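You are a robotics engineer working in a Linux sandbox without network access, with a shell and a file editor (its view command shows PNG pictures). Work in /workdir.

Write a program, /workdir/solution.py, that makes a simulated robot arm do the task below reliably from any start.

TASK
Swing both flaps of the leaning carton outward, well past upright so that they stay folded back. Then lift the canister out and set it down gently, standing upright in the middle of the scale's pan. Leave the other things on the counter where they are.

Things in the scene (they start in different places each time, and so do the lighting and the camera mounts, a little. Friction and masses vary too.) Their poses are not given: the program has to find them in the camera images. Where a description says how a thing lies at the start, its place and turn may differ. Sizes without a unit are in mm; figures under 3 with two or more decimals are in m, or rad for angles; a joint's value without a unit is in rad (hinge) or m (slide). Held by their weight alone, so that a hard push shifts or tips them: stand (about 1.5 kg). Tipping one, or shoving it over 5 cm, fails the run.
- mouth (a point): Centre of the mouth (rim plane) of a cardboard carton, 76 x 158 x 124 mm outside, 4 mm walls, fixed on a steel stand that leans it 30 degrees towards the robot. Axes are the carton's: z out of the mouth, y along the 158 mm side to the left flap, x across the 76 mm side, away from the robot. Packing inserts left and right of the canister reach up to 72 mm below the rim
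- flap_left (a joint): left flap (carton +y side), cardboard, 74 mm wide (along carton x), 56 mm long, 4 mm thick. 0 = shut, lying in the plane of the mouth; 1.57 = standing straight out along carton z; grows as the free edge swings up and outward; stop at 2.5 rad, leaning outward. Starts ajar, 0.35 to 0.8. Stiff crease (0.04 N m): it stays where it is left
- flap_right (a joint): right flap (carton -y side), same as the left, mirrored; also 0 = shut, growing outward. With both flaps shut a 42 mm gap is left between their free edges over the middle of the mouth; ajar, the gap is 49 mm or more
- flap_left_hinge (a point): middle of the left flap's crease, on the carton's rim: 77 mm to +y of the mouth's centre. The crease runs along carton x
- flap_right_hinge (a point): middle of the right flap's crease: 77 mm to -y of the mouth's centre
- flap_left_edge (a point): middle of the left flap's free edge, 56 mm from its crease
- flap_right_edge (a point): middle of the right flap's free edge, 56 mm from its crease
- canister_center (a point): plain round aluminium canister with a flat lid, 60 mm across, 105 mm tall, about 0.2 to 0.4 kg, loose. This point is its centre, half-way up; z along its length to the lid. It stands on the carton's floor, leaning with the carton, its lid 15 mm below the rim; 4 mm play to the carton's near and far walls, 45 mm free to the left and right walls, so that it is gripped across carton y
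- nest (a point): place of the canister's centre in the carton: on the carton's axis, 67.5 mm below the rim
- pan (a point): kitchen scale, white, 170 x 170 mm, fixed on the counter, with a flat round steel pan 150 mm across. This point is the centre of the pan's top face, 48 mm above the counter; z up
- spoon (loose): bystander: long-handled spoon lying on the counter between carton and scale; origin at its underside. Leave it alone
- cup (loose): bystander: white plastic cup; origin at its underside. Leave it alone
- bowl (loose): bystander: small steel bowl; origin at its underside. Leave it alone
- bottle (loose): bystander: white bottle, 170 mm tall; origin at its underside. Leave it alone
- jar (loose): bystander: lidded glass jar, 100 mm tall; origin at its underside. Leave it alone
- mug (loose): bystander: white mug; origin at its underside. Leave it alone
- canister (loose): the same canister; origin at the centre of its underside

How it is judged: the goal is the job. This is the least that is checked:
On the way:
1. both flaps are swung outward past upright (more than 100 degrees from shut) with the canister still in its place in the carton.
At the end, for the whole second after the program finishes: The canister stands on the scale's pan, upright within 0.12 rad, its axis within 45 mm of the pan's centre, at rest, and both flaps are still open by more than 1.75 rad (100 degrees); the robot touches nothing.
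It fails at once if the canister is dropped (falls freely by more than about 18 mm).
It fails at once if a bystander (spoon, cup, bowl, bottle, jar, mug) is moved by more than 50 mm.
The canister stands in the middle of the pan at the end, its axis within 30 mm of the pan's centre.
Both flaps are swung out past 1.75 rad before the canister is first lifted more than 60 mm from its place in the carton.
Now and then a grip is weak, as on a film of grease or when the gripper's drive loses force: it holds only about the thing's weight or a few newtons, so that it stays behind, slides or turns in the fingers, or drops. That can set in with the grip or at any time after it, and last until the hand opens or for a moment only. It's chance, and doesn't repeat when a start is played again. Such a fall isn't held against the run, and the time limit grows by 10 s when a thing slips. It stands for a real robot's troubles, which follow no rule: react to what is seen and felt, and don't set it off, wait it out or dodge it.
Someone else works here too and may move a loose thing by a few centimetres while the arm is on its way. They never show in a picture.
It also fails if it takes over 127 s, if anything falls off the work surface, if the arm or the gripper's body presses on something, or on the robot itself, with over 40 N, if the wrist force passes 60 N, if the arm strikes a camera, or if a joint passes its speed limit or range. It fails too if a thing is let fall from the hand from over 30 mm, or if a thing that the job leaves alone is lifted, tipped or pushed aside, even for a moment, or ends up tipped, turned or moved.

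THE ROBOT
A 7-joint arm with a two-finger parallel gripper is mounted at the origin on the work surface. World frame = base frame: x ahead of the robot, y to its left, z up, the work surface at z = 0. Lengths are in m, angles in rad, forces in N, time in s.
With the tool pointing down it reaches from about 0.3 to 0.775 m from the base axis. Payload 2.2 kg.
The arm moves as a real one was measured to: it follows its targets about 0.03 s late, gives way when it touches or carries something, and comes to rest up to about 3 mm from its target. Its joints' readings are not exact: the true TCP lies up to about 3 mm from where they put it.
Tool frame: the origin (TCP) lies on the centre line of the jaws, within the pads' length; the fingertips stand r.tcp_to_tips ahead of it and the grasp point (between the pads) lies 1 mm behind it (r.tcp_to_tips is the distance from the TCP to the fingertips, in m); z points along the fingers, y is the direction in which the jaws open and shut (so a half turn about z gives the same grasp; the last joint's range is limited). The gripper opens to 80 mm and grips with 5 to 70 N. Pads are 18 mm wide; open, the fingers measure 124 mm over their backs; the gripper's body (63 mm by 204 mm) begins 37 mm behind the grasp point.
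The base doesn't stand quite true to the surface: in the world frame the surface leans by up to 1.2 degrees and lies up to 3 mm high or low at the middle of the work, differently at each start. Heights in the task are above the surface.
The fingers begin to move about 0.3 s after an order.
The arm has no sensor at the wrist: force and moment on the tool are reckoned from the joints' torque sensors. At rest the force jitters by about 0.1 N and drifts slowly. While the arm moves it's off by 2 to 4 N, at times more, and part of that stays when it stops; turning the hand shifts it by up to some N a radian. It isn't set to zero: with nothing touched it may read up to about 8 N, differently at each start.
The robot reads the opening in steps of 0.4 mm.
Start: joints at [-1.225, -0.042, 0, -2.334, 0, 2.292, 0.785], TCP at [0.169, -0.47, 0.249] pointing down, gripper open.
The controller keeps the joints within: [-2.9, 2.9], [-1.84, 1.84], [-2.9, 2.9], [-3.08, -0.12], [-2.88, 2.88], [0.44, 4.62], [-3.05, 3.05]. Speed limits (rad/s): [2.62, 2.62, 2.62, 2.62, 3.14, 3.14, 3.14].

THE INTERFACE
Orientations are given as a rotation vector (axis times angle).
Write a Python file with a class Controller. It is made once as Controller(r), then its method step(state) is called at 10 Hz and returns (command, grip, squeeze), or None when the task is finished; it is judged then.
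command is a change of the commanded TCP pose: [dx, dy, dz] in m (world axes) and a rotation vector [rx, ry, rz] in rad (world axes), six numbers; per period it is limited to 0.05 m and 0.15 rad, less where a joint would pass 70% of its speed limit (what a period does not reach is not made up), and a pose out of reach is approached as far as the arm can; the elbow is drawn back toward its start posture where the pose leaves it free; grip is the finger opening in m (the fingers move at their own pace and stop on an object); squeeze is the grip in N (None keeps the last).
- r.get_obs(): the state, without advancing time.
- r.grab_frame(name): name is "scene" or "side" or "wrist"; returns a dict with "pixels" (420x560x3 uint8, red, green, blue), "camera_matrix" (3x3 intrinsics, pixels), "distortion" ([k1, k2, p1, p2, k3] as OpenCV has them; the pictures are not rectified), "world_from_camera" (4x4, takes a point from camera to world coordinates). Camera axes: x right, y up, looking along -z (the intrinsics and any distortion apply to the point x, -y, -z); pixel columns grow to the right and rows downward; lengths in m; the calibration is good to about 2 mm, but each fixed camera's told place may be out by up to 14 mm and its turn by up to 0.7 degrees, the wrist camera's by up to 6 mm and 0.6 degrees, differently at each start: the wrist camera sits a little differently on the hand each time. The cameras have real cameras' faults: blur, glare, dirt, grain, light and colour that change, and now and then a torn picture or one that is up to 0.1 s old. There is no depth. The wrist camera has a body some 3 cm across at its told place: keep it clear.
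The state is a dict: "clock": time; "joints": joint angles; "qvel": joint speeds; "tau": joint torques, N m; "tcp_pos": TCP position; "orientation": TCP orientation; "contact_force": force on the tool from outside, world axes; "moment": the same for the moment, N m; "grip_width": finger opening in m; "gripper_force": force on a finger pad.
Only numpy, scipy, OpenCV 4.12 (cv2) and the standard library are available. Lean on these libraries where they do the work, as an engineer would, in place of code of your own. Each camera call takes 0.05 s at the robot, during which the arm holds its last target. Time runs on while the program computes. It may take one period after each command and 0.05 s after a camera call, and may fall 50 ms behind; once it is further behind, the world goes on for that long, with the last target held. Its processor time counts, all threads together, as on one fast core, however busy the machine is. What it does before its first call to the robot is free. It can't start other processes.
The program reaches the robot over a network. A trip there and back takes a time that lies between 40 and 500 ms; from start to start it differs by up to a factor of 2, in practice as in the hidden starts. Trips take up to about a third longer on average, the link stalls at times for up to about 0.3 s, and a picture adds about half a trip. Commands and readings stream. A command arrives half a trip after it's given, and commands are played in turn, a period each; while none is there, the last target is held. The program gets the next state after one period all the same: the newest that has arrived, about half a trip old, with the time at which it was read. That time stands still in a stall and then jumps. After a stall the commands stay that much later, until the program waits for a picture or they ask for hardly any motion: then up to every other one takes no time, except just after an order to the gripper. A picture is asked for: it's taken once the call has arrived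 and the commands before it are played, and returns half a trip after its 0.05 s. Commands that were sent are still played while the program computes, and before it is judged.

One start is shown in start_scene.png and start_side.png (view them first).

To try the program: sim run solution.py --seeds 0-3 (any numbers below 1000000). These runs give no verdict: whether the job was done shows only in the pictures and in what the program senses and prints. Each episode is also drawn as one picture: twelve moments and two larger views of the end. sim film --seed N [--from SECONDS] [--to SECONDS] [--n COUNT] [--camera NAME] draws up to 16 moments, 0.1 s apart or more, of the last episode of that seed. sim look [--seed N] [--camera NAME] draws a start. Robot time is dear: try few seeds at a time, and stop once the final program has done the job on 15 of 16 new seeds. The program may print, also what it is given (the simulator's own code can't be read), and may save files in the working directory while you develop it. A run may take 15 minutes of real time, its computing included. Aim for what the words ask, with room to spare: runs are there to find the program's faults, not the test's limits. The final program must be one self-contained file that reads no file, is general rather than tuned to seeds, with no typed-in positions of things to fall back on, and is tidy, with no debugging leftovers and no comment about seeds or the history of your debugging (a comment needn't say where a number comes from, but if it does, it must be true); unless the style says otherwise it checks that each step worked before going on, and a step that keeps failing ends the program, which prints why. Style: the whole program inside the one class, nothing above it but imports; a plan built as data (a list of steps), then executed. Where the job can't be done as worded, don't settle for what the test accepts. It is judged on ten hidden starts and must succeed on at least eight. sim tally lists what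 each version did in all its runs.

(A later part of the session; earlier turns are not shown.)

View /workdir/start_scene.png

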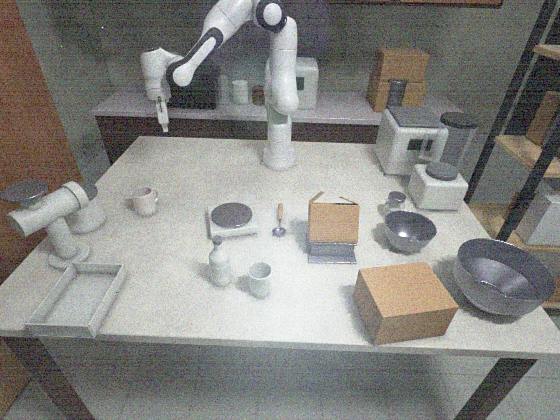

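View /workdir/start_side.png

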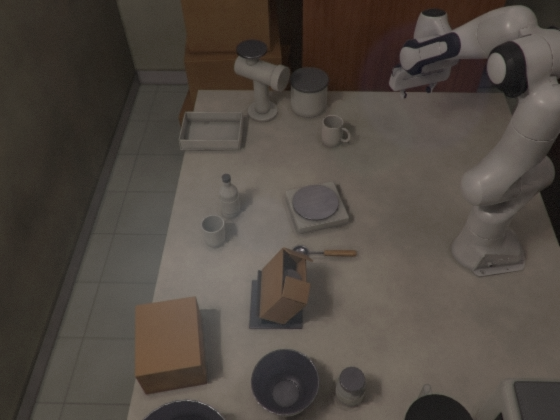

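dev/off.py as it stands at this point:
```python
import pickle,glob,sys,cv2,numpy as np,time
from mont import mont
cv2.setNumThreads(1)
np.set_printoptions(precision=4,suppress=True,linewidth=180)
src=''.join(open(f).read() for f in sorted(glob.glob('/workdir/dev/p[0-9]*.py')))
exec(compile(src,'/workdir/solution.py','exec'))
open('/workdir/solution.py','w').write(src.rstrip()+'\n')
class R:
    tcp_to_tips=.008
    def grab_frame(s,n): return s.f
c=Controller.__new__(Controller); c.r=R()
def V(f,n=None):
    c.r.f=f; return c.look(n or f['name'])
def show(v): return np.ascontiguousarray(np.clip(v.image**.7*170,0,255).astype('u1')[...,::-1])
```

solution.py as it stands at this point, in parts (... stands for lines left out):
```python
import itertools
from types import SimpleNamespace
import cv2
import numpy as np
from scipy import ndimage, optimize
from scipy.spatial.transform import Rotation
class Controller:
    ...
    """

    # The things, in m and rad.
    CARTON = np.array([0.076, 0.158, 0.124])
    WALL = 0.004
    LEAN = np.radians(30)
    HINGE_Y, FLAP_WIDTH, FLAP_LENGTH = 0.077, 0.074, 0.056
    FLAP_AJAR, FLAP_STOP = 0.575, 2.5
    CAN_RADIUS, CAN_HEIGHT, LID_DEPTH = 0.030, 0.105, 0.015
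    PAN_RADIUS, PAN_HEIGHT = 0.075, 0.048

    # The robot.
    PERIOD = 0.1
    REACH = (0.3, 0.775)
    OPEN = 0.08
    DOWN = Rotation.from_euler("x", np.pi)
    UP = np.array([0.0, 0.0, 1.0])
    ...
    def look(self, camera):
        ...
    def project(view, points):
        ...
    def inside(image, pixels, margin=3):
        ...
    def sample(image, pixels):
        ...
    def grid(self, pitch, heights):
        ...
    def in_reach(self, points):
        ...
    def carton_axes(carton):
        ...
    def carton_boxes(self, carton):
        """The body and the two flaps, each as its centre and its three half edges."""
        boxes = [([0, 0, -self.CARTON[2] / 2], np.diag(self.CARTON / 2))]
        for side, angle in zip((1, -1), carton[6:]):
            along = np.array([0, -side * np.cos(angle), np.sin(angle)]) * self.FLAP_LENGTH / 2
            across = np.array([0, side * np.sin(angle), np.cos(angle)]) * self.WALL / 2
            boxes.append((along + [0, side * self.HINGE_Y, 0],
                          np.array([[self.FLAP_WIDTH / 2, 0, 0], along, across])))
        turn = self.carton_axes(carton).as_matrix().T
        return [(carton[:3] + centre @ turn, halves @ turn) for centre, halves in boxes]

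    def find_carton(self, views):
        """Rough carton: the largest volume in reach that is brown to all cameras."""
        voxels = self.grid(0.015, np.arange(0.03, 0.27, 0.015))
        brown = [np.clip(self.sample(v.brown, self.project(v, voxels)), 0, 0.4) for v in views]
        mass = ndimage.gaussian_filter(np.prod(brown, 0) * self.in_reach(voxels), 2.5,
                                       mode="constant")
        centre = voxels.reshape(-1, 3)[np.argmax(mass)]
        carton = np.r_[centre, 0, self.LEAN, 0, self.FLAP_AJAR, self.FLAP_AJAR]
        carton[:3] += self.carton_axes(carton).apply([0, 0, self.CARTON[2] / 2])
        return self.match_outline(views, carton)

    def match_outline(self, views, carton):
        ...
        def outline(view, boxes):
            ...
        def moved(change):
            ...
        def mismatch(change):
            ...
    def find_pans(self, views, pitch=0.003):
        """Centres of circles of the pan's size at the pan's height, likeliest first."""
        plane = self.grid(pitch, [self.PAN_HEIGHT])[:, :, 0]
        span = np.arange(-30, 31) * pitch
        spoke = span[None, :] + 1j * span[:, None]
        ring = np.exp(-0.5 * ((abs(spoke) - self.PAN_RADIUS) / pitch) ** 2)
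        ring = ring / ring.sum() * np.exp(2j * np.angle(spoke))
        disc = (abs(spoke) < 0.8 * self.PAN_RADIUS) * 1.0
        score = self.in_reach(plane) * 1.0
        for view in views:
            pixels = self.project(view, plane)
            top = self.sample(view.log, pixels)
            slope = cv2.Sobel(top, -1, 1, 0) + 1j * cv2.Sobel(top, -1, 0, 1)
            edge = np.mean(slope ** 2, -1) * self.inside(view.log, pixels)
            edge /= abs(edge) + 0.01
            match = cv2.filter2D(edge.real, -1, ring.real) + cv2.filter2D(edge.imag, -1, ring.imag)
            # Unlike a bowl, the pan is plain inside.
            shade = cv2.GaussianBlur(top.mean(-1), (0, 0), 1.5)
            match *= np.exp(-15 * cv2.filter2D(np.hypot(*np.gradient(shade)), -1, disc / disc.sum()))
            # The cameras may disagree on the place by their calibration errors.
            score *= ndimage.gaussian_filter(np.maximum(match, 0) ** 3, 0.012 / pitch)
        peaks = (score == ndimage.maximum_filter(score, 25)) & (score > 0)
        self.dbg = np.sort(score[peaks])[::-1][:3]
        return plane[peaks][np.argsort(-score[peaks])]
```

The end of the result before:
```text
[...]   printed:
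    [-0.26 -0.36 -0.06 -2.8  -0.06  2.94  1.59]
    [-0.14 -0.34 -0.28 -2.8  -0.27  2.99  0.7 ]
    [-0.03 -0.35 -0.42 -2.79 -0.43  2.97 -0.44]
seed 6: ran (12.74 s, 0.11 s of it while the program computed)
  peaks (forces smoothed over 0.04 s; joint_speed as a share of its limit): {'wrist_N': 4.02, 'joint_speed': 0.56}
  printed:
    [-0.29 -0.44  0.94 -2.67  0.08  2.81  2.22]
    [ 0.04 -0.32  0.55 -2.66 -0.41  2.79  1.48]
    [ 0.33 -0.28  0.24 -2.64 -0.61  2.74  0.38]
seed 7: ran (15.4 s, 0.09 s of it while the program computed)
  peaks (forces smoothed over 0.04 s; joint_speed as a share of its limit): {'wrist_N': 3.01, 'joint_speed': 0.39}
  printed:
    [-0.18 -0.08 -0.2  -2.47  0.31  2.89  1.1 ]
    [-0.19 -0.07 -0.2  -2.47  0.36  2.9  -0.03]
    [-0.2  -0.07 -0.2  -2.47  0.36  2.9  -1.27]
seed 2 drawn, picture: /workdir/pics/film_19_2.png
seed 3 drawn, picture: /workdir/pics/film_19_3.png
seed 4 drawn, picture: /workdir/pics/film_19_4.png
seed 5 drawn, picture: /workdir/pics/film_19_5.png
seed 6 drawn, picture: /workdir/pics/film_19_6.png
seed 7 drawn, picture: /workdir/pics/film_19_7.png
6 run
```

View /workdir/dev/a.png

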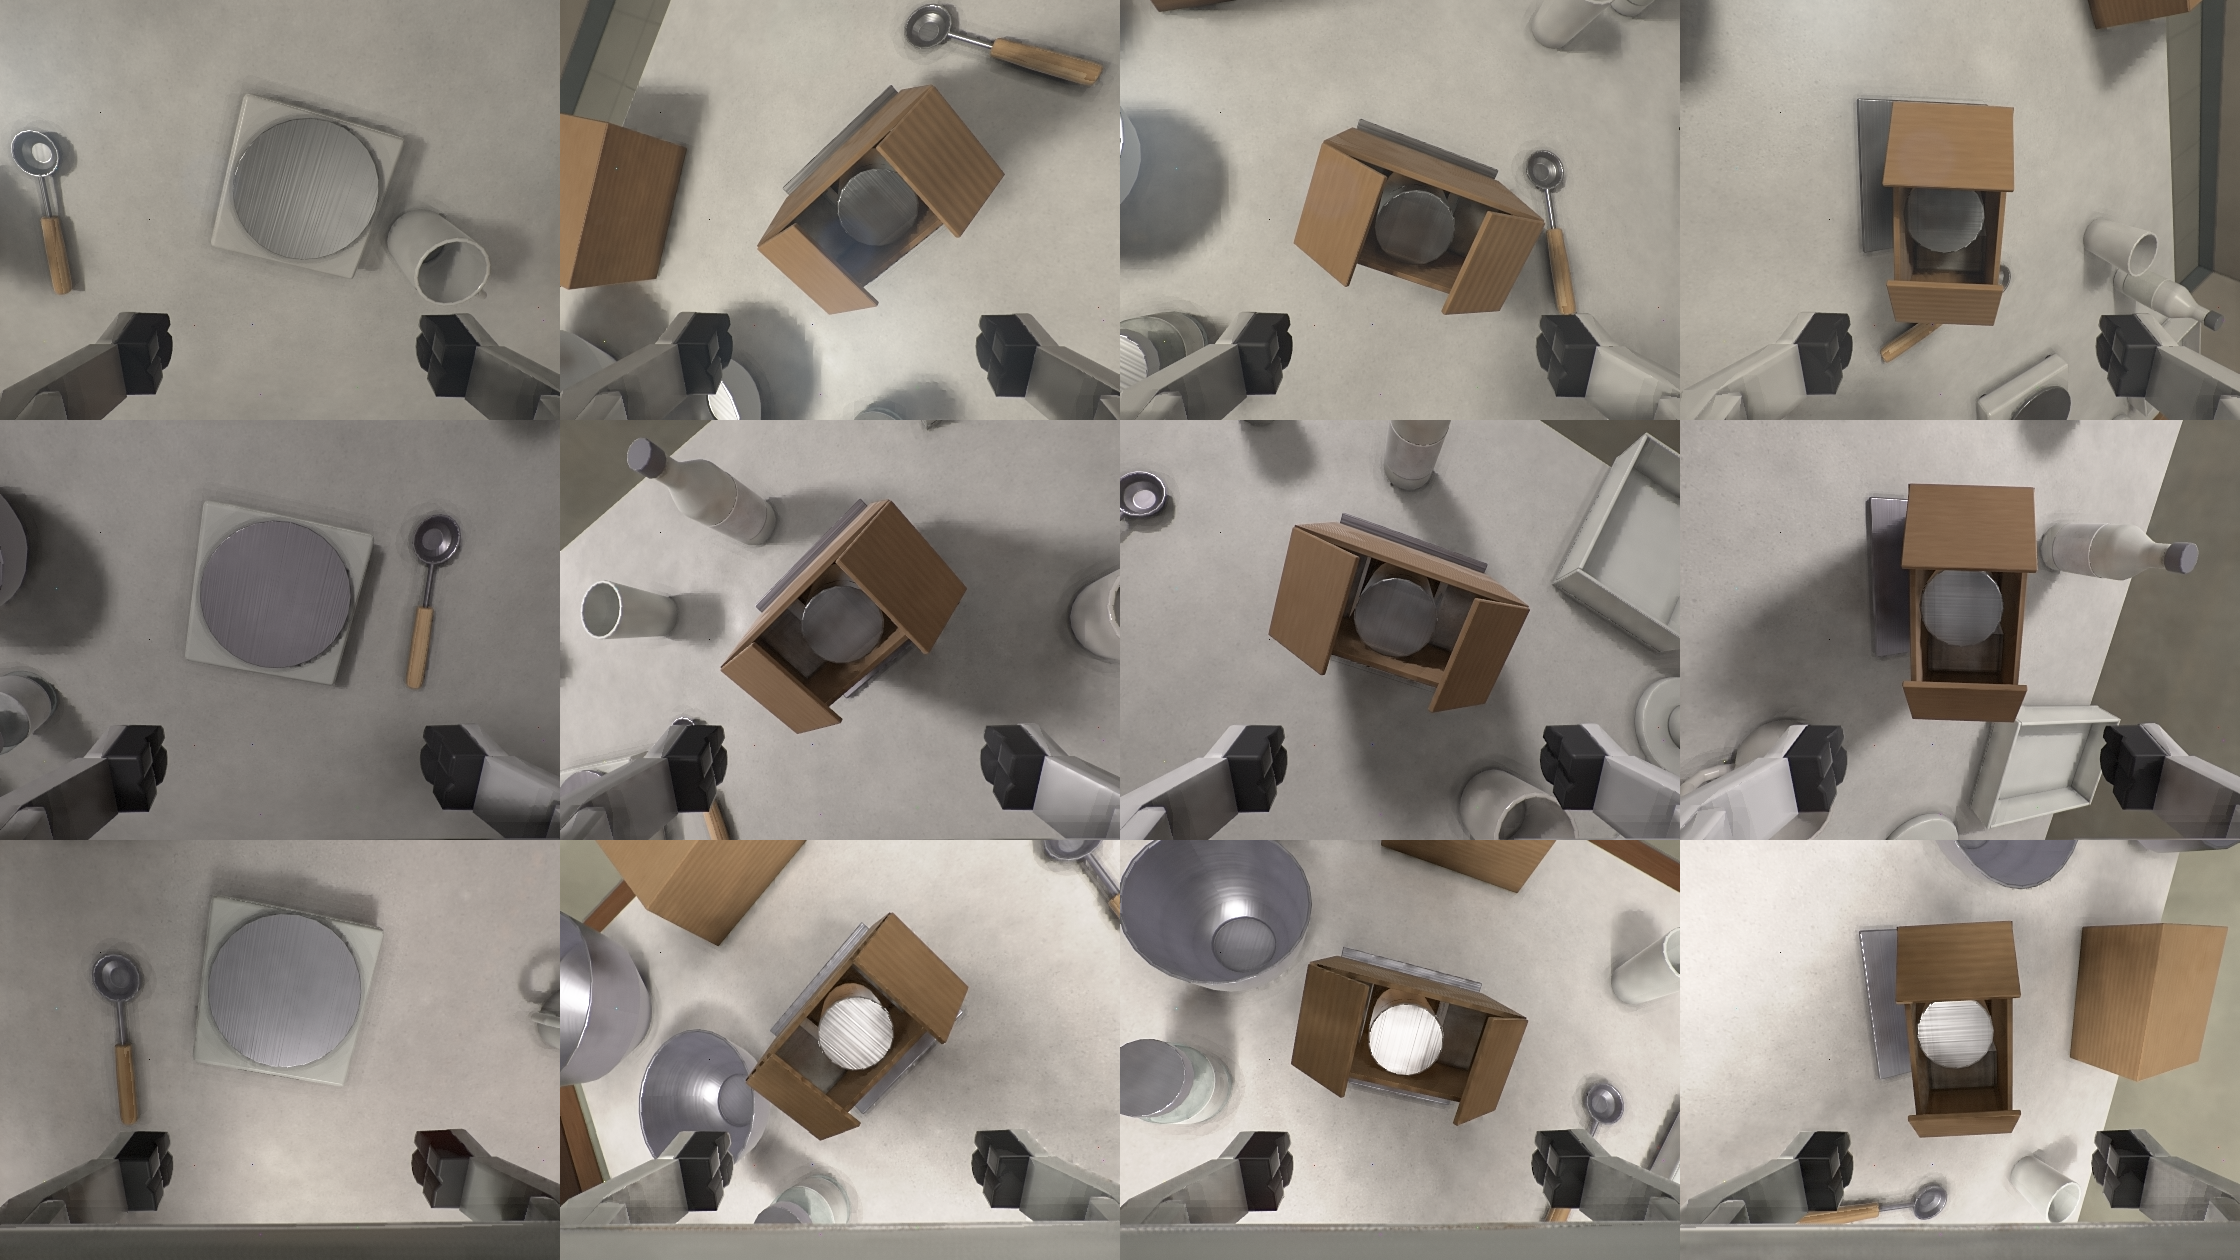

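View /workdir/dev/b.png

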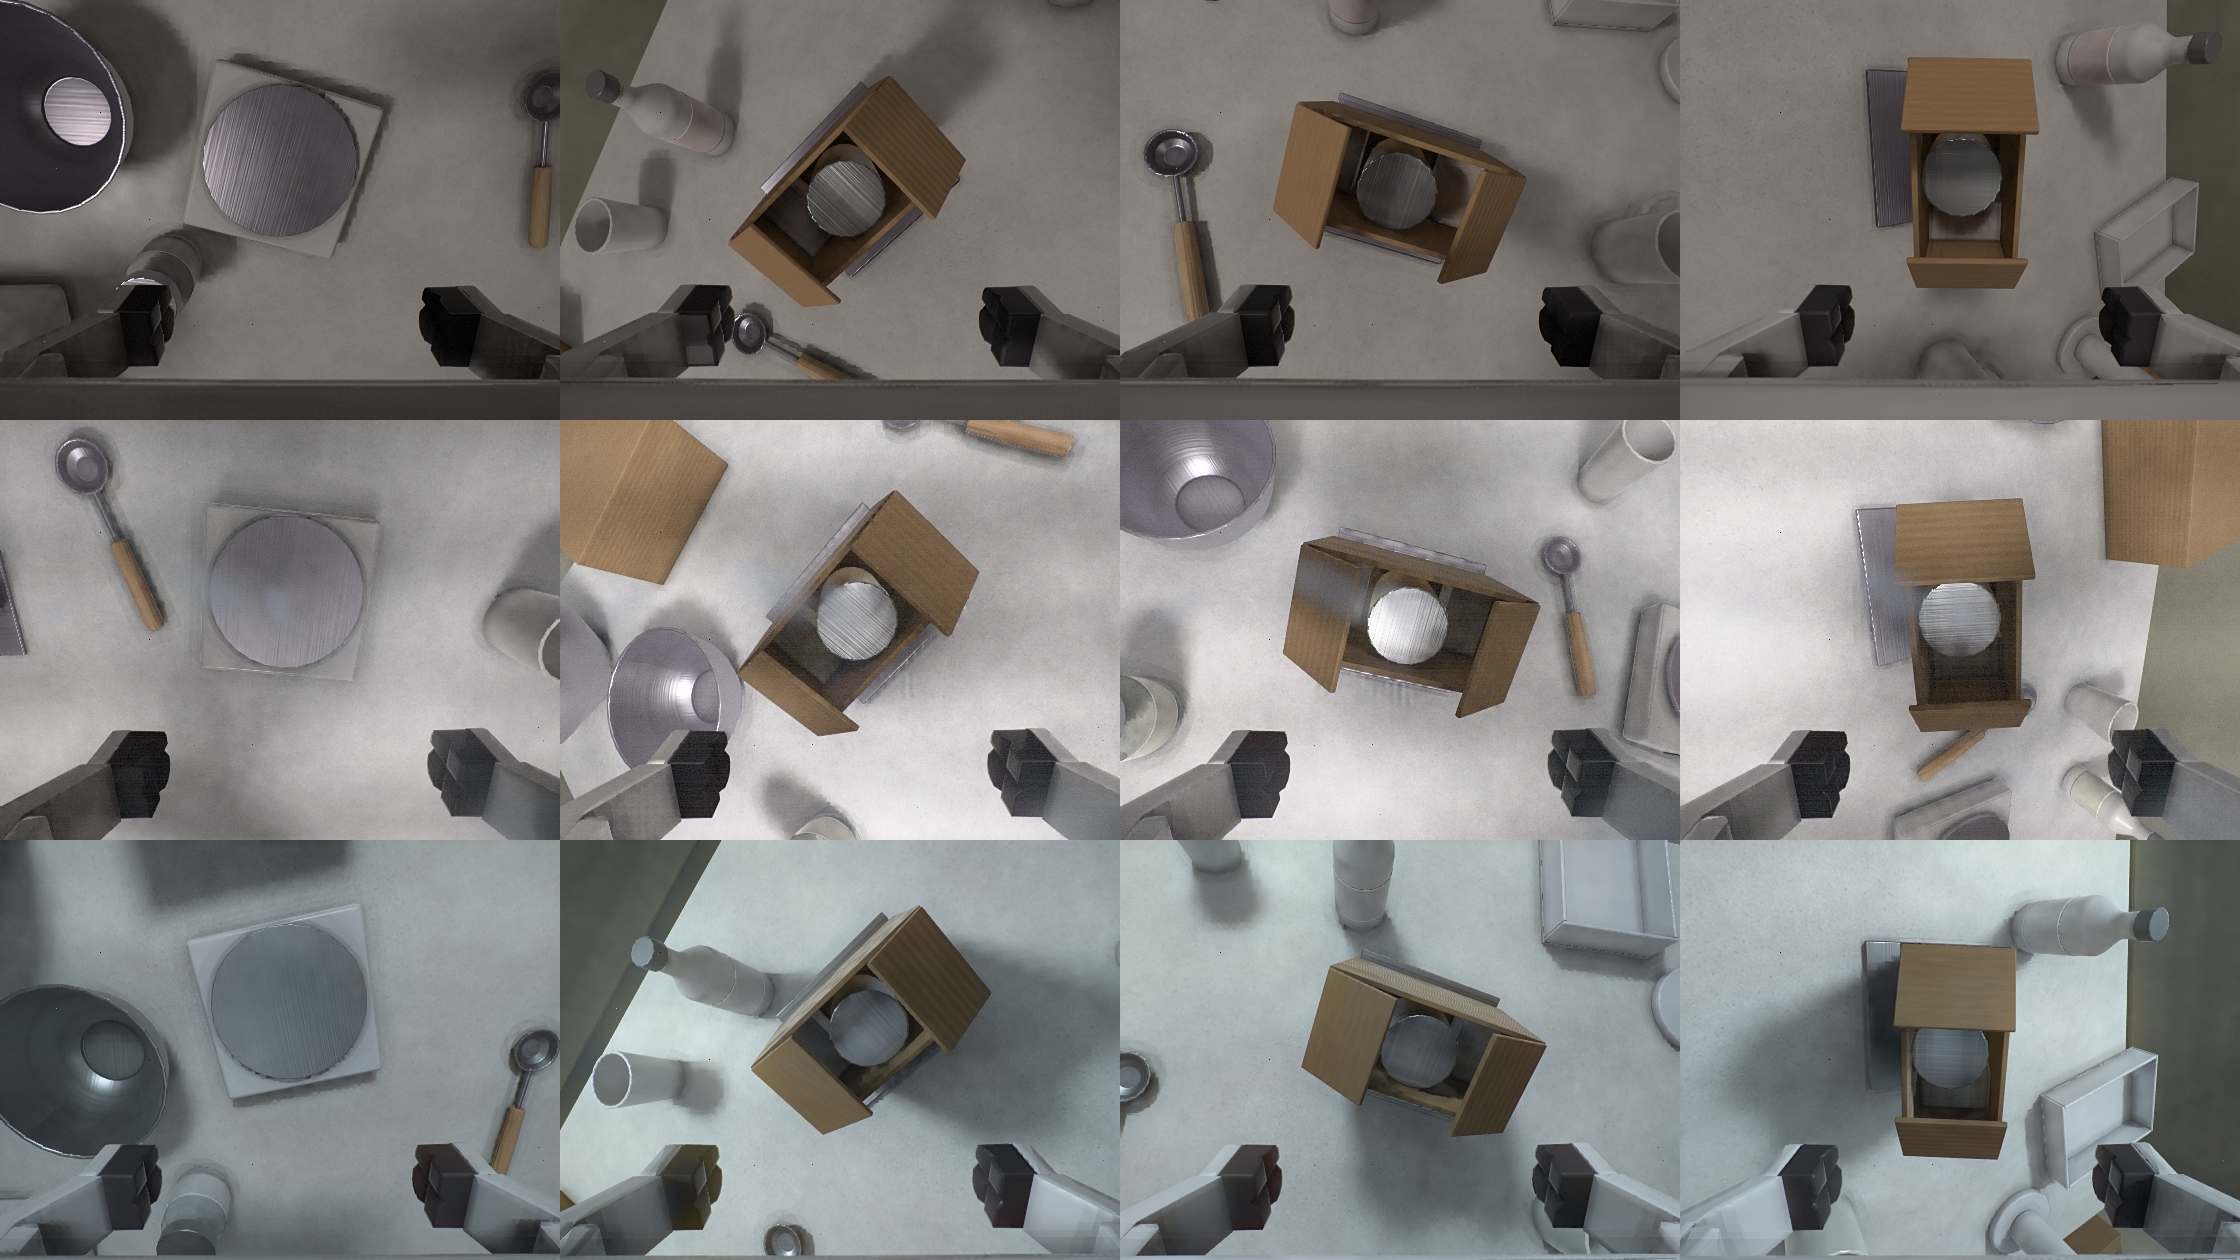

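```bash
cd /workdir; cat > dev/p4_fine.py <<'E'
    # ---------------------------------------------------------- edge fitting

    @staticmethod
    def remounted(view, mount):
        """The view with the wrist camera shifted and turned in its own axes."""
        if view.camera != "wrist":
            return view
        axes = view.axes @ cv2.Rodrigues(mount[3:])[0]
        return SimpleNamespace(**{**vars(view), "eye": view.eye + view.axes @ mount[:3], "axes": axes})

    def nearest_edges(self, view, points, tangents, radius):
        """Searches across a model's outline. Returns edge pixels, normals and which were found."""
        pixels = self.project(view, points)
        along = self.project(view, points + 0.001 * tangents) - pixels
        along /= np.linalg.norm(along, axis=1, keepdims=True) + 1e-9
        normals = along[:, ::-1] * [1, -1]
        offsets = np.arange(-radius - 1, radius + 1.1, 0.5)
        lines = pixels[:, None] + offsets[:, None] * normals[:, None]
        colour = self.sample(view.image, np.array([lines + k * along[:, None] for k in (-2, 0, 2)])).mean(0)
        slope = ndimage.gaussian_filter1d(colour, 2, axis=1, order=1, mode="nearest")
        grey = slope.mean(2)
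        strength = np.hypot(grey, 3 * np.linalg.norm(slope - grey[..., None], axis=2))
        strength /= colour.mean((1, 2))[:, None] + 0.1
        peaks = strength * (strength == ndimage.maximum_filter1d(strength, 3, axis=1))
        peaks[:, [0, -1]] = 0
        best = np.argmax(peaks * np.exp(-0.5 * (offsets / radius) ** 2), axis=1)
        found = (peaks[np.arange(len(best)), best] > 0.007) & self.inside(view.image, pixels)
        return pixels + offsets[best, None] * normals, normals, found

    def fit_edges(self, views, model, guess, spread, radii, calibrate=False):
        """Fits model(parameters, eye) -> (points, tangents, seen) to the edges in the views.

        The guess is trusted to within spread; radii are the search widths in pixels, one for
        each round. With calibrate, the wrist camera's mount is fitted as well. Returns the
        parameters and the share of the outline that lies on an edge in the worst view.
        """
        size = len(guess)
        mount_spread = np.repeat([0.003, 0.004], 3)

        def unpack(x):
            return guess + x[:size] * spread, x[size:] * mount_spread if calibrate else self.mount

        def misses(x):
            parameters, mount = unpack(x)
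            for view, (edges, normals, used, _) in zip(views, matches):
                view = self.remounted(view, mount)
                pixels = self.project(view, model(parameters, view.eye)[0])
                yield np.sum((pixels - edges) * normals, axis=1)[used]

        def residuals(x):
            miss = np.concatenate(list(misses(x)))
            return np.r_[0.6 * np.sign(miss) * scale * np.sqrt(np.log1p((miss / scale) ** 2)), x]

        x = np.zeros(size + 6 * calibrate)
        for radius in radii:
            parameters, mount = unpack(x)
            matches, scale = [], radius / 3
            for view in views:
                view = self.remounted(view, mount)
                points, tangents, seen = model(parameters, view.eye)
                edges, normals, found = self.nearest_edges(view, points, tangents, radius)
                seen = seen & self.inside(view.image, self.project(view, points))
                matches.append((edges, normals, seen & found, max(seen.sum(), 10)))
            x = optimize.least_squares(residuals, x, max_nfev=5).x
        support = min(np.sum(abs(miss) < 1.5) / match[3] for miss, match in zip(misses(x), matches))
        parameters, self.mount = unpack(x)
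        return parameters, support

    def carton_outline(self, carton, eye):
        """Points on the edges of body and flaps; seen are those on a box's unhidden contour."""
        unit = np.array([np.roll([t, a, b], axis) for axis in range(3) for a in (-1, 1)
                         for b in (-1, 1) for t in (0,)], float)
        lengthwise = 1 - abs(unit)
        steps = np.linspace(-0.9, 0.9, 14)[:, None, None]
        boxes = self.carton_boxes(carton)
        points = np.array([centre + (unit + steps * lengthwise) @ halves for centre, halves in boxes])
        tangents, seen = np.zeros_like(points), np.ones(points.shape[:3], bool)
        for index, (centre, halves) in enumerate(boxes):
            to_box = np.linalg.inv(halves)
            origin, rays = (eye - centre) @ to_box, (points - eye) @ to_box + 1e-12
            near, far = (-np.sign(rays) - origin) / rays, (np.sign(rays) - origin) / rays
            seen &= near.max(-1) > np.minimum(far.min(-1), 0.99)
            seen[index] &= np.sum(unit * origin > 1, axis=1) == 1
            tangents[index] = lengthwise @ halves
        return points.reshape(-1, 3), tangents.reshape(-1, 3), seen.ravel()

    @staticmethod
    def circle(centre, axes, radius, count=48):
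        """Points and tangents of a circle in the plane of the first two rows of axes."""
        angle = np.linspace(0, 2 * np.pi, count, endpoint=False)[:, None]
        return (centre + radius * (np.cos(angle) * axes[0] + np.sin(angle) * axes[1]),
                np.cos(angle) * axes[1] - np.sin(angle) * axes[0], np.ones(count, bool))

E
cat >> dev/off.py <<'E'
def draw(v,model,k,im=None):
    im=cv2.resize(show(v),None,fx=2,fy=2) if im is None else im
    v=c.remounted(v,c.mount);P,_,s=model(k,v.eye)
    for u in c.project(v,P[s]): cv2.circle(im,tuple(np.round(u*2+.5).astype(int)),1,(0,255,0),-1)
    return im
E
cat > dev/t4.py <<'E'
from off import *
o=[]
for fn in sorted(glob.glob('data/col*')):
    F=pickle.load(open(fn,'rb')); vs=[V(f) for f in F]; c.mount=np.zeros(6)
    k0=c.find_carton(vs[:2]); t=time.process_time(); k1=c.match_outline(vs[3:],k0)
    k,s=c.fit_edges(vs[3:],c.carton_outline,k1,np.array([.02,.02,.02,.2,.015,.015,.3,.3]),(14,10,6,4,3),True)
    print(k0[:4],k1[:4]);print(k,s,c.mount,time.process_time()-t)
    p=c.find_pans(vs[2:3])[0]
    print(' pan',p,c.fit_edges(vs[2:3],lambda q,e:c.circle(q,np.eye(3),.075),p,np.array([.02,.02,.02]),(10,5,3)))
    for i in (4,5):
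        im=draw(vs[i],c.carton_outline,k)
        st=F[i]['st'];P=st['tcp_pos']+Rotation.from_rotvec(st['orientation']).apply([[x,y,z] for x in(-.009,.009) for y in (-.04,.04) for z in (.008,-.01)])
        for m,col in((np.zeros(6),(0,0,255)),(c.mount,(0,255,255))):
            for u in c.project(c.remounted(vs[i],m),P): cv2.circle(im,tuple(np.round(u*2+.5).astype(int)),3,col,-1)
        o.append(im[100:,200:950])
mont(o[0::2],3,'dev/a.png');mont(o[1::2],3,'dev/b.png')
E
OMP_NUM_THREADS=1 python3 dev/t4.py
```

View /workdir/dev/a.png

```text
[ 0.4938  0.2133  0.1574 -0.3945] [ 0.4747  0.2076  0.1574 -0.4634]
[ 0.4767  0.207   0.1548 -0.448   0.5088  0.0086  0.7152  0.5815] 0.7355769230769231 [-0.0005 -0.0017 -0.0007  0.008  -0.0038 -0.0016] 0.555844284
 pan [ 0.515 -0.289  0.048] (array([ 0.5182, -0.2859,  0.0401]), np.float64(0.9583333333333334))
[ 0.5892 -0.3055  0.1456  0.2805] [ 0.5845 -0.3008  0.1511  0.2371]
[ 0.5849 -0.3004  0.153   0.2448  0.5343 -0.0042  0.6513  0.7164] 0.7216981132075472 [-0.0006  0.0025  0.0008  0.009   0.0021  0.0011] 0.552133802
 pan [0.539 0.173 0.048] (array([0.5375, 0.1718, 0.0478]), np.float64(0.8541666666666666))
[0.5099 0.3028 0.1657 0.2117] [0.5136 0.2986 0.1508 0.2629]
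[ 0.5128  0.299   0.1542  0.2618  0.5018 -0.0206  0.7167  0.4929] 0.6538461538461539 [ 0.0002  0.0024  0.0009  0.0048 -0.0009  0.0006] 0.553005102
 pan [ 0.587 -0.136  0.048] (array([ 0.5853, -0.1383,  0.0442]), np.float64(0.9166666666666666))
[ 0.4958 -0.1863  0.1494 -0.3303] [ 0.5005 -0.1813  0.1465 -0.342 ]
[ 0.4979 -0.18    0.1495 -0.346   0.5092  0.0032  0.8105  0.5572] 0.6 [-0.0018  0.0055  0.0019  0.0043 -0.0009 -0.0002] 0.534429775
 pan [0.518 0.311 0.048] (array([0.5149, 0.3117, 0.053 ]), np.float64(0.7708333333333334))
[ 0.4795  0.2526  0.1567 -0.0323] [0.4737 0.2481 0.162  0.0046]
[0.4737 0.2489 0.1627 0.0208 0.4967 0.0007 0.8212 0.756 ] 0.7929292929292929 [-0.0018  0.0023  0.0008  0.0073  0.0015  0.0008] 0.5465048909999997
 pan [ 0.53  -0.136  0.048] (array([ 0.5305, -0.1341,  0.0503]), np.float64(1.0))
[ 0.5809 -0.2379  0.1598 -0.1992] [ 0.5738 -0.2524  0.1496 -0.2436]
[ 0.5743 -0.2529  0.1529 -0.2495  0.5162  0.004   0.6311  0.6172] 0.7163461538461539 [ 0.0019  0.0014  0.0006  0.0082 -0.0027 -0.0013] 0.5467384699999998
 pan [0.608 0.308 0.048] (array([0.6141, 0.3077, 0.059 ]), np.float64(0.8958333333333334))
```

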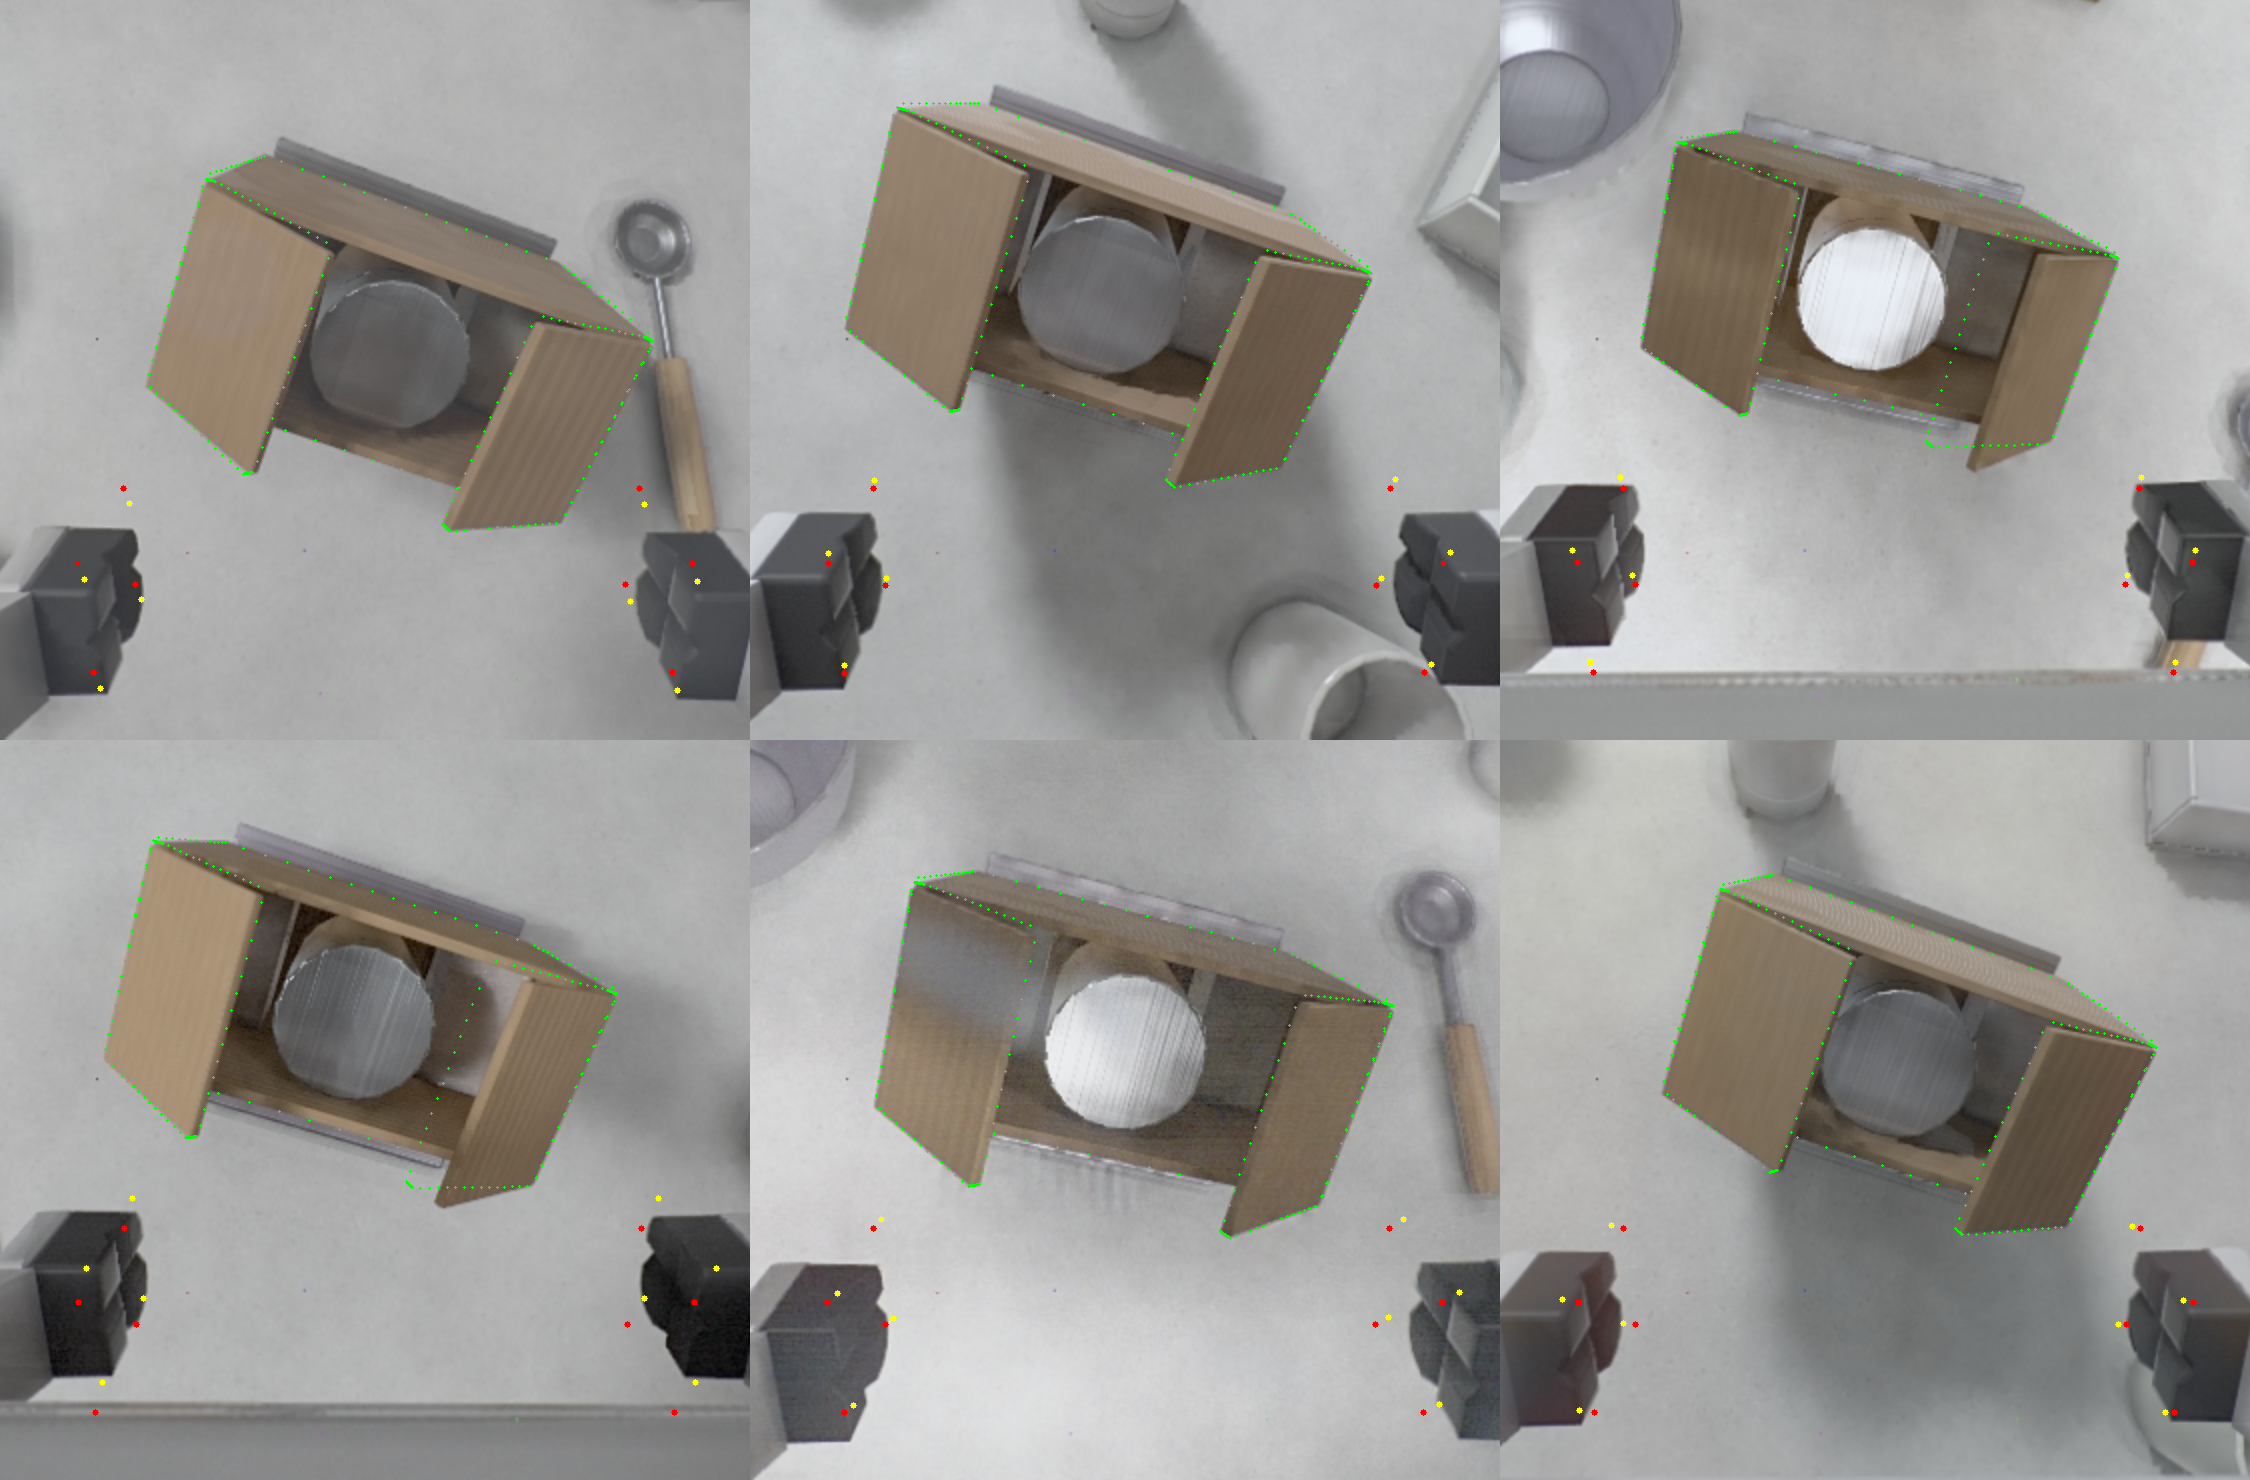

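```bash
cd /workdir; python3 - <<'E'
s=open('dev/p4_fine.py').read()
s=s.replace("""np.roll([t, a, b], axis) for axis in range(3) for a in (-1, 1)
                         for b in (-1, 1) for t in (0,)], float)""","""[0, a, b, 0, a][k:k + 3] for k in range(3) for a in (-1, 1) for b in (-1, 1)])""")
s=s.replace("""            seen[index] &= np.sum(unit * origin > 1, axis=1) == 1
            tangents[index] = lengthwise @ halves
""","""            tangents[index] = lengthwise @ halves
            seen[index] &= np.sum(unit * origin > 1, axis=1) == 1
        seen &= np.linalg.norm(tangents, axis=-1) > self.WALL
""")
s=s.replace("""    @staticmethod
    def circle(""","""    def contrast(self, view, points, tangents, reach=1.5):
        \"\"\"How much the picture changes across a model's outline, 0 to 1 for each point.\"\"\"
        pixels = self.project(view, points)
        across = (self.project(view, points + 0.001 * tangents) - pixels)[..., ::-1] * [1, -1]
        across *= reach / (np.linalg.norm(across, axis=-1, keepdims=True) + 1e-9)
        change = self.sample(view.log, pixels + across) - self.sample(view.log, pixels - across)
        return np.tanh(np.linalg.norm(change, axis=-1) / 0.3) * self.inside(view.log, pixels)

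    def scan_flaps(self, views, carton):
        \"\"\"The carton with each flap at the angle at which its outline shows best.\"\"\"
        angles = np.arange(0.1, self.FLAP_STOP + 0.1, 0.03)
        scores = np.zeros((len(angles), 2))
        for view in views:
            view = self.remounted(view, self.mount)
            outlines = [self.carton_outline(np.r_[carton[:6], a, a], view.eye) for a in angles]
            points, tangents, seen = map(np.array, zip(*outlines))
            shown = seen * (self.contrast(view, points, tangents) - 0.25)
            scores += shown.reshape(len(angles), 3, -1).sum(-1)[:, 1:]
        return np.r_[carton[:6], angles[scores.argmax(0)]]

    @staticmethod
    def circle(""")
open('dev/p4_fine.py','w').write(s)
E
cat > dev/t5.py <<'E'
from off import *
ob=c.carton_boxes
def boxes(k):
    b=ob(k[:8])
    if len(k)>8:
        z=c.carton_axes(k).apply([0,0,1])
        for i in(1,2):
            ce,h=b[i];u=h/np.linalg.norm(h,axis=1)[:,None]
            b[i]=(ce+k[8]*u[2]+k[9]*z+k[10]*u[1],h)
        b[0]=(b[0][0]-z*k[11]/2,b[0][1]+np.outer([0,0,k[11]/2],z))
    return b
c.carton_boxes=boxes
for fn in sorted(glob.glob('data/col*')):
    F=pickle.load(open(fn,'rb')); vs=[V(f) for f in F]; c.mount=np.zeros(6)
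    k0=c.find_carton(vs[:2]); t=time.process_time(); k=c.match_outline(vs[3:],k0)
    S=np.array([.02,.02,.02,.2,.015,.015,.3,.3])
    k,s=c.fit_edges(vs[3:],c.carton_outline,k,S,(12,6),True)
    k=c.scan_flaps(vs[3:],k);k[4:6]=c.LEAN,0
    k,s=c.fit_edges(vs[3:],c.carton_outline,k,S,(10,5,3),True)
    print(k,round(s,2),c.mount,time.process_time()-t)
    k,s=c.fit_edges(vs[3:],c.carton_outline,np.r_[k,0,0,0,0],np.r_[S,[.003]*4],(10,5,3),True)
    print('   ',k,round(s,2),c.mount)
E
OMP_NUM_THREADS=1 python3 dev/t5.py
```

```text
[ 0.4763  0.2074  0.1545 -0.4465  0.5186  0.0113  0.729   0.5752] 0.86 [-0.001  -0.0024 -0.0008  0.0064 -0.0025 -0.0012] 0.751259649
    [ 0.476   0.2076  0.155  -0.449   0.5191  0.0096  0.6965  0.5598 -0.0001 -0.0012 -0.0017 -0.0002] 0.9 [-0.0008 -0.0045 -0.0015 -0.0004 -0.0033 -0.0009]
[ 0.5847 -0.3005  0.1527  0.2446  0.5388 -0.0017  0.6522  0.7119] 0.85 [-0.0003  0.0021  0.0008  0.008   0.0012  0.0006] 0.75521661
    [ 0.5842 -0.3005  0.1532  0.2441  0.5416 -0.0035  0.6817  0.6974 -0.0002 -0.0015 -0.0019  0.0009] 0.82 [-0.0004  0.0001  0.      0.0017  0.0007  0.0004]
[ 0.5133  0.2987  0.1538  0.2646  0.4998 -0.0013  0.7445  0.8207] 0.88 [ 0.      0.0029  0.001   0.0064 -0.      0.0001] 0.7269486499999998
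    [ 0.5131  0.2986  0.154   0.2648  0.5027 -0.003   0.7254  0.8135  0.0001 -0.0014 -0.0013  0.0007] 0.89 [ 0.0002  0.0016  0.0006  0.003  -0.0005 -0.0001]
[ 0.4979 -0.1803  0.1495 -0.3456  0.5067  0.0125  0.8223  0.7905] 0.83 [-0.0016  0.0057  0.0018  0.0044 -0.0013 -0.0007] 0.7386329839999997
    [ 0.4975 -0.18    0.1496 -0.3471  0.5127  0.0163  0.81    0.7739 -0.0002 -0.0013 -0.0021  0.0006] 0.84 [-0.0014  0.0038  0.0013 -0.0009 -0.0024 -0.0008]
[0.4737 0.2488 0.1631 0.0205 0.4963 0.0007 0.8199 0.7548] 0.88 [-0.0017  0.0025  0.0009  0.0076  0.0014  0.0007] 0.7461692649999998
    [ 0.4731  0.2489  0.1634  0.0195  0.5012  0.0011  0.804   0.7442 -0.0003 -0.001  -0.0019  0.    ] 0.88 [-0.0018  0.0006  0.0002  0.0022  0.001   0.0005]
[ 0.574  -0.2528  0.1535 -0.2498  0.5158  0.0062  0.6323  0.6122] 0.84 [ 0.0016  0.0009  0.0004  0.0061 -0.0017 -0.001 ] 0.7570752629999999
    [ 0.5735 -0.2527  0.1533 -0.2504  0.5237  0.0072  0.5991  0.5973 -0.0003 -0.0012 -0.0017  0.0004] 0.84 [ 0.0019 -0.0008 -0.0002  0.0018 -0.0028 -0.0012]
```

```bash
cd /workdir; python3 - <<'E'
s=open('dev/p3_coarse.py').read()
s=s.replace("""* self.FLAP_LENGTH / 2
""","""* self.FLAP_SEEN / 2
""").replace("[0, side * self.HINGE_Y, 0]","[0, side * self.HINGE_Y, -self.FLAP_SUNK]").replace("        self.dbg = np.sort(score[peaks])[::-1][:3]\n","")
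open('dev/p3_coarse.py','w').write(s)
s=open('dev/p0_head.py').read()
s=s.replace("    FLAP_AJAR,","    FLAP_SEEN, FLAP_SUNK = 0.0545, 0.001  # in pictures a flap looks a little short and low\n    FLAP_AJAR,")
open('dev/p0_head.py','w').write(s)
E
OMP_NUM_THREADS=1 python3 dev/t5.py
cat > dev/p1_plan.py <<'E'
    class Failed(Exception):
        """A step did not work."""

    def __init__(self, r):
        cv2.setNumThreads(1)
        self.r = r
        self.state = r.get_obs()
        self.position, self.rotation = self.hand()
        self.grip, self.squeeze = self.OPEN, 20
        self.mount = np.zeros(6)
        self.commands = self.run()

    def step(self, state):
        self.state = state
        command = next(self.commands, None)
        return None if command is None else (command, self.grip, self.squeeze)

    def at_carton(self, tips):
        return self.carton[:3] + self.carton_axes(self.carton).apply(tips + self.r.tcp_to_tips * self.UP)

    def facing_carton(self, twist):
        return self.carton_axes(self.carton) * Rotation.from_euler("z", twist) * self.DOWN

    def touch(self, direction, distance, force=4.0, speed=0.01):
        readings = []
        for _ in range(round(distance / speed / self.PERIOD)):
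            yield self.command(self.position + direction * speed * self.PERIOD, self.rotation)
            readings.append(-self.state["contact_force"] @ direction)
            if len(readings) > 6 and readings[-1] > np.median(readings[4:]) + force:
                return self.hand()[0]

    def run(self):
        s=self
        vs=[s.look('scene'),s.look('side')];s.carton=s.find_carton(vs);p=s.find_pans(vs)[0]
        yield from s.move([s.position+[0,0,.05],p+[0,0,.25]],s.DOWN); yield from s.wait(.3); pv=s.look('wrist')
        vs=[]
        for tw in (-.5,.5,np.pi/2):
            yield from s.move(s.at_carton([0,0,.13]),s.facing_carton(tw)); yield from s.wait(.3); vs.append(s.look('wrist'))
        S=np.array([.02,.02,.02,.2,.012,.012,.3,.3])
        k=s.match_outline(vs,s.carton)
        k,q=s.fit_edges(vs,s.carton_outline,k,S,(12,6),True)
        k=s.scan_flaps(vs,k);k[4:6]=s.LEAN,0
        s.carton,q=s.fit_edges(vs,s.carton_outline,k,S,(10,5,3),True)
        print(s.carton,q,s.mount)
        p=s.find_pans([pv])[0]
        p,q=s.fit_edges([pv],lambda q,e:s.circle(q,np.eye(3),.075),p,np.array([.02,.02,.02]),(10,5,3));print(p,q)
        s.grip=0
        z=s.carton_axes(s.carton).apply(s.UP)
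        yield from s.move(s.at_carton([0,0,.06]),s.facing_carton(np.pi/2)); yield from s.settle()
        yield from s.move(s.at_carton([0,0,.005]),speed=.08)
        s.tag='lid'
        hit=yield from s.touch(-z,.035)
        d=(hit-s.at_carton([0,0,-.015]))@z;print('lid',d)
        s.carton[:3]+=d*z; s.mount[:3]+=d*z@vs[-1].axes
        for side,a0 in zip((1,-1),s.carton[6:]):
            s.tag='flap'
            a=np.linspace(a0-.15,2.45,30)
            rad=np.interp(a,[1.57,1.9],[.056,.042])
            y=.077-rad*np.cos(a)-.002*np.sin(a)-.009
            zz=np.where(a<1.57,.056*np.sin(a)-np.interp(a,[a0-.15,1.2],[.024,.014]),.042*np.sin(a)-.002*np.cos(a))
            P=np.c_[0*a,side*y,np.maximum(zz,-.009)]
            yield from s.move(s.at_carton(np.array([P[0]*[1,0,1],P[0]])),speed=.06)
            yield from s.move(s.at_carton(P),speed=.035)
            yield from s.move(s.at_carton(np.array([[0,side*.085,.065],[0,0,.065]])),speed=.12)
        s.tag=None;s.grip=.08
        yield from s.move(s.at_carton([-.02,0,.13]),s.facing_carton(0)); yield from s.wait(.3); v=s.look('wrist')
        k=s.scan_flaps([v],s.carton)
        k,q=s.fit_edges([v],s.carton_outline,k,S/4,(6,3));print(k,q)
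        A=s.carton_axes(s.carton)
        l,q=s.fit_edges([v],lambda q,e:s.circle(s.carton[:3]+A.apply(q),A.as_matrix().T,.03),np.array([-.003,0,-.015]),np.array([.005,.005,.0005]),(8,5,3));print('lid',l,q)
        yield from s.move(s.at_carton(l+[0,0,.06]));yield from s.settle()
        s.tag='down'
        yield from s.move(s.at_carton(l+[0,0,.008]),speed=.06)
        hit=yield from s.touch(-z,.038,7)
        print('depth',(s.hand()[0]-s.at_carton(l))@z)
        yield from s.move(s.hand()[0]+.001*z)
        s.grip=0;s.squeeze=60;s.tag='grip'
        yield from s.wait(1.2);s.look('wrist');s.look('side');s.look('scene')
        yield from s.move(s.position+.14*z,speed=.08);s.look('wrist')
        s.tag='carry'
        yield from s.move([p[0],p[1],s.position[2]+.02],s.DOWN,speed=.2)
        yield from s.move(p+[0,0,.125],speed=.12);yield from s.settle();s.look('wrist');s.look('side');s.look('scene')
        s.tag='place'
        hit=yield from s.touch(-s.UP,.05);print(hit-p)
        yield from s.move(hit);s.grip=.08;yield from s.wait(1.2)
        s.tag=None
        yield from s.move(s.position+.12*s.UP);s.look('wrist');s.look('side');s.look('scene')

E
cat > dev/wrap.txt <<'E'

import pickle,time
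np.set_printoptions(precision=4,suppress=True,linewidth=180)
Base=Controller
class Controller(Base):
    def __init__(s,r):
        s.fr=[];s.lg=[];s.tag=None;s.fn='data/run_%d.pkl'%(time.time()*1e3);print(s.fn)
        class W:
            tcp_to_tips=r.tcp_to_tips
            def get_obs(w): return r.get_obs()
            def grab_frame(w,n):
                f=r.grab_frame(n);f['name']=n;f['st']=r.get_obs();f['tag']=s.tag;f['vars']={k:np.copy(getattr(s,k)) for k in('mount','carton','pan','can','held') if getattr(s,k,None) is not None};s.fr.append(f);return f
        super().__init__(W())
    def step(s,st):
        c=None
        try: c=super().step(st)
        finally:
            s.lg.append((s.tag,st,s.position.copy()))
            if c is None or st['clock']>125: pickle.dump((s.fr,s.lg),open(s.fn,'wb'))
        return c
E
cat > dev/mk.sh <<'E'
cd /workdir; python3 -c "
import glob
s=''.join(open(f).read() for f in sorted(glob.glob('dev/p[0-9]*.py'))).rstrip()+'\n'
open('solution.py','w').write(s);open('dev/dbg.py','w').write(s+open('dev/wrap.txt').read())"
E
sh dev/mk.sh; sim run dev/dbg.py --seeds 6-7
```

```text
[ 0.4759  0.2077  0.1553 -0.4469  0.5187  0.008   0.6887  0.5583] 0.78 [-0.001  -0.0038 -0.0013  0.0019 -0.0027 -0.0011] 0.750259209
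    [ 0.4758  0.2077  0.1552 -0.4485  0.5183  0.0076  0.6621  0.5421  0.0004 -0.0002 -0.0009 -0.0005] 0.86 [-0.0008 -0.0048 -0.0016 -0.002  -0.0033 -0.0009]
[ 0.584  -0.3007  0.1536  0.2444  0.5388 -0.0028  0.6724  0.6943] 0.81 [ 0.      0.0006  0.0003  0.0022 -0.0003  0.0001] 0.7404138540000003
    [ 0.584  -0.3004  0.1535  0.2446  0.5402 -0.006   0.6472  0.6811  0.0003 -0.0008 -0.0012  0.0007] 0.79 [-0.0003 -0.0004 -0.0001 -0.0004  0.0003  0.0003]
[ 0.5127  0.2985  0.1547  0.2645  0.4999 -0.0015  0.7218  0.808 ] 0.86 [ 0.0002  0.0019  0.0007  0.0032 -0.0004 -0.0001] 0.762966816
    [ 0.5128  0.2986  0.1543  0.2649  0.501  -0.002   0.7055  0.7984  0.0004 -0.0004 -0.0007  0.0002] 0.89 [ 0.0002  0.001   0.0004  0.0004 -0.0005 -0.0002]
[ 0.4974 -0.1801  0.1502 -0.3465  0.5083  0.0138  0.8065  0.7746] 0.84 [-0.0014  0.0045  0.0015  0.0002 -0.0023 -0.0011] 0.7933184660000006
    [ 0.4973 -0.1799  0.1498 -0.3473  0.5112  0.015   0.7942  0.76    0.0003 -0.0005 -0.0012  0.0006] 0.83 [-0.0014  0.0032  0.0011 -0.0035 -0.0026 -0.0007]
[0.473  0.2489 0.1641 0.0188 0.4957 0.0015 0.8006 0.7408] 0.87 [-0.0016  0.0011  0.0005  0.0026  0.0007  0.0004] 0.7847160190000002
    [ 0.4729  0.249   0.1638  0.0192  0.4976  0.0009  0.7874  0.7304  0.0002 -0.0002 -0.0009 -0.0001] 0.86 [-0.0018 -0.      0.0001 -0.001   0.001   0.0005]
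[ 0.5733 -0.2526  0.154  -0.2496  0.5187  0.0061  0.5895  0.5942] 0.81 [ 0.0021 -0.0003 -0.      0.002  -0.0032 -0.0016] 0.8071673140000009
    [ 0.5732 -0.2527  0.1538 -0.2503  0.5198  0.0115  0.5729  0.5716  0.0003 -0.0003 -0.001   0.0003] 0.79 [ 0.0022 -0.0018 -0.0005 -0.0028 -0.0038 -0.0018]
seed 6: stopped at 17.54 s: the program stopped with an error, or used up its computing time (17.54 s, 0.91 s of it while the program computed)
  peaks (forces smoothed over 0.04 s; joint_speed as a share of its limit): {'wrist_N': 6.82, 'joint_speed': 0.48}
  printed:
    Traceback (most recent call last):
      File "/workdir/dev/dbg.py", line 432, in step
        try: c=super().step(st)
               ~~~~~~~~~~~~^^^^
      File "/workdir/dev/dbg.py", line 49, in step
        command = next(self.commands, None)
      File "/workdir/dev/dbg.py", line 87, in run
        d=(hit-s.at_carton([0,0,-.015]))@z;print('lid',d)
           ~~~^~~~~~~~~~~~~~~~~~~~~~~~~
    TypeError: unsupported operand type(s) for -: 'NoneType' and 'float'
    data/run_1799216059981.pkl
    [ 0.4726  0.2493  0.1635  0.0204  0.5076 -0.0023  0.7993  0.7427] 0.9157894736842105 [-0.0027  0.0007  0.0001  0.0025  0.0029  0.0015]
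    [ 0.5305 -0.1336  0.0509] 1.0
seed 7: ran (60.96 s, 0.92 s of it while the program computed)
  peaks (forces smoothed over 0.04 s; joint_speed as a share of its limit): {'wrist_N': 12.51, 'joint_speed': 0.53}
  printed:
    data/run_1799216059783.pkl
    [ 0.5734 -0.2524  0.1535 -0.2481  0.5249  0.0029  0.5908  0.5956] 0.8888888888888888 [ 0.0014 -0.0004 -0.0001  0.0025 -0.0011 -0.0007]
    [0.6143 0.3078 0.0592] 0.875
    lid -0.004491251063043023
    [ 0.5782 -0.2558  0.146  -0.2347  0.5229  0.0028  0.362   2.4654] 0.6666666666666666
    lid [-0.0016  0.0001 -0.0152] 0.4583333333333333
    depth -0.020237033356613802
    [-0.0001 -0.0002  0.0914]
seed 6 drawn, picture: /workdir/pics/film_21_6.png
seed 7 drawn, picture: /workdir/pics/film_21_7.png
2 run
```

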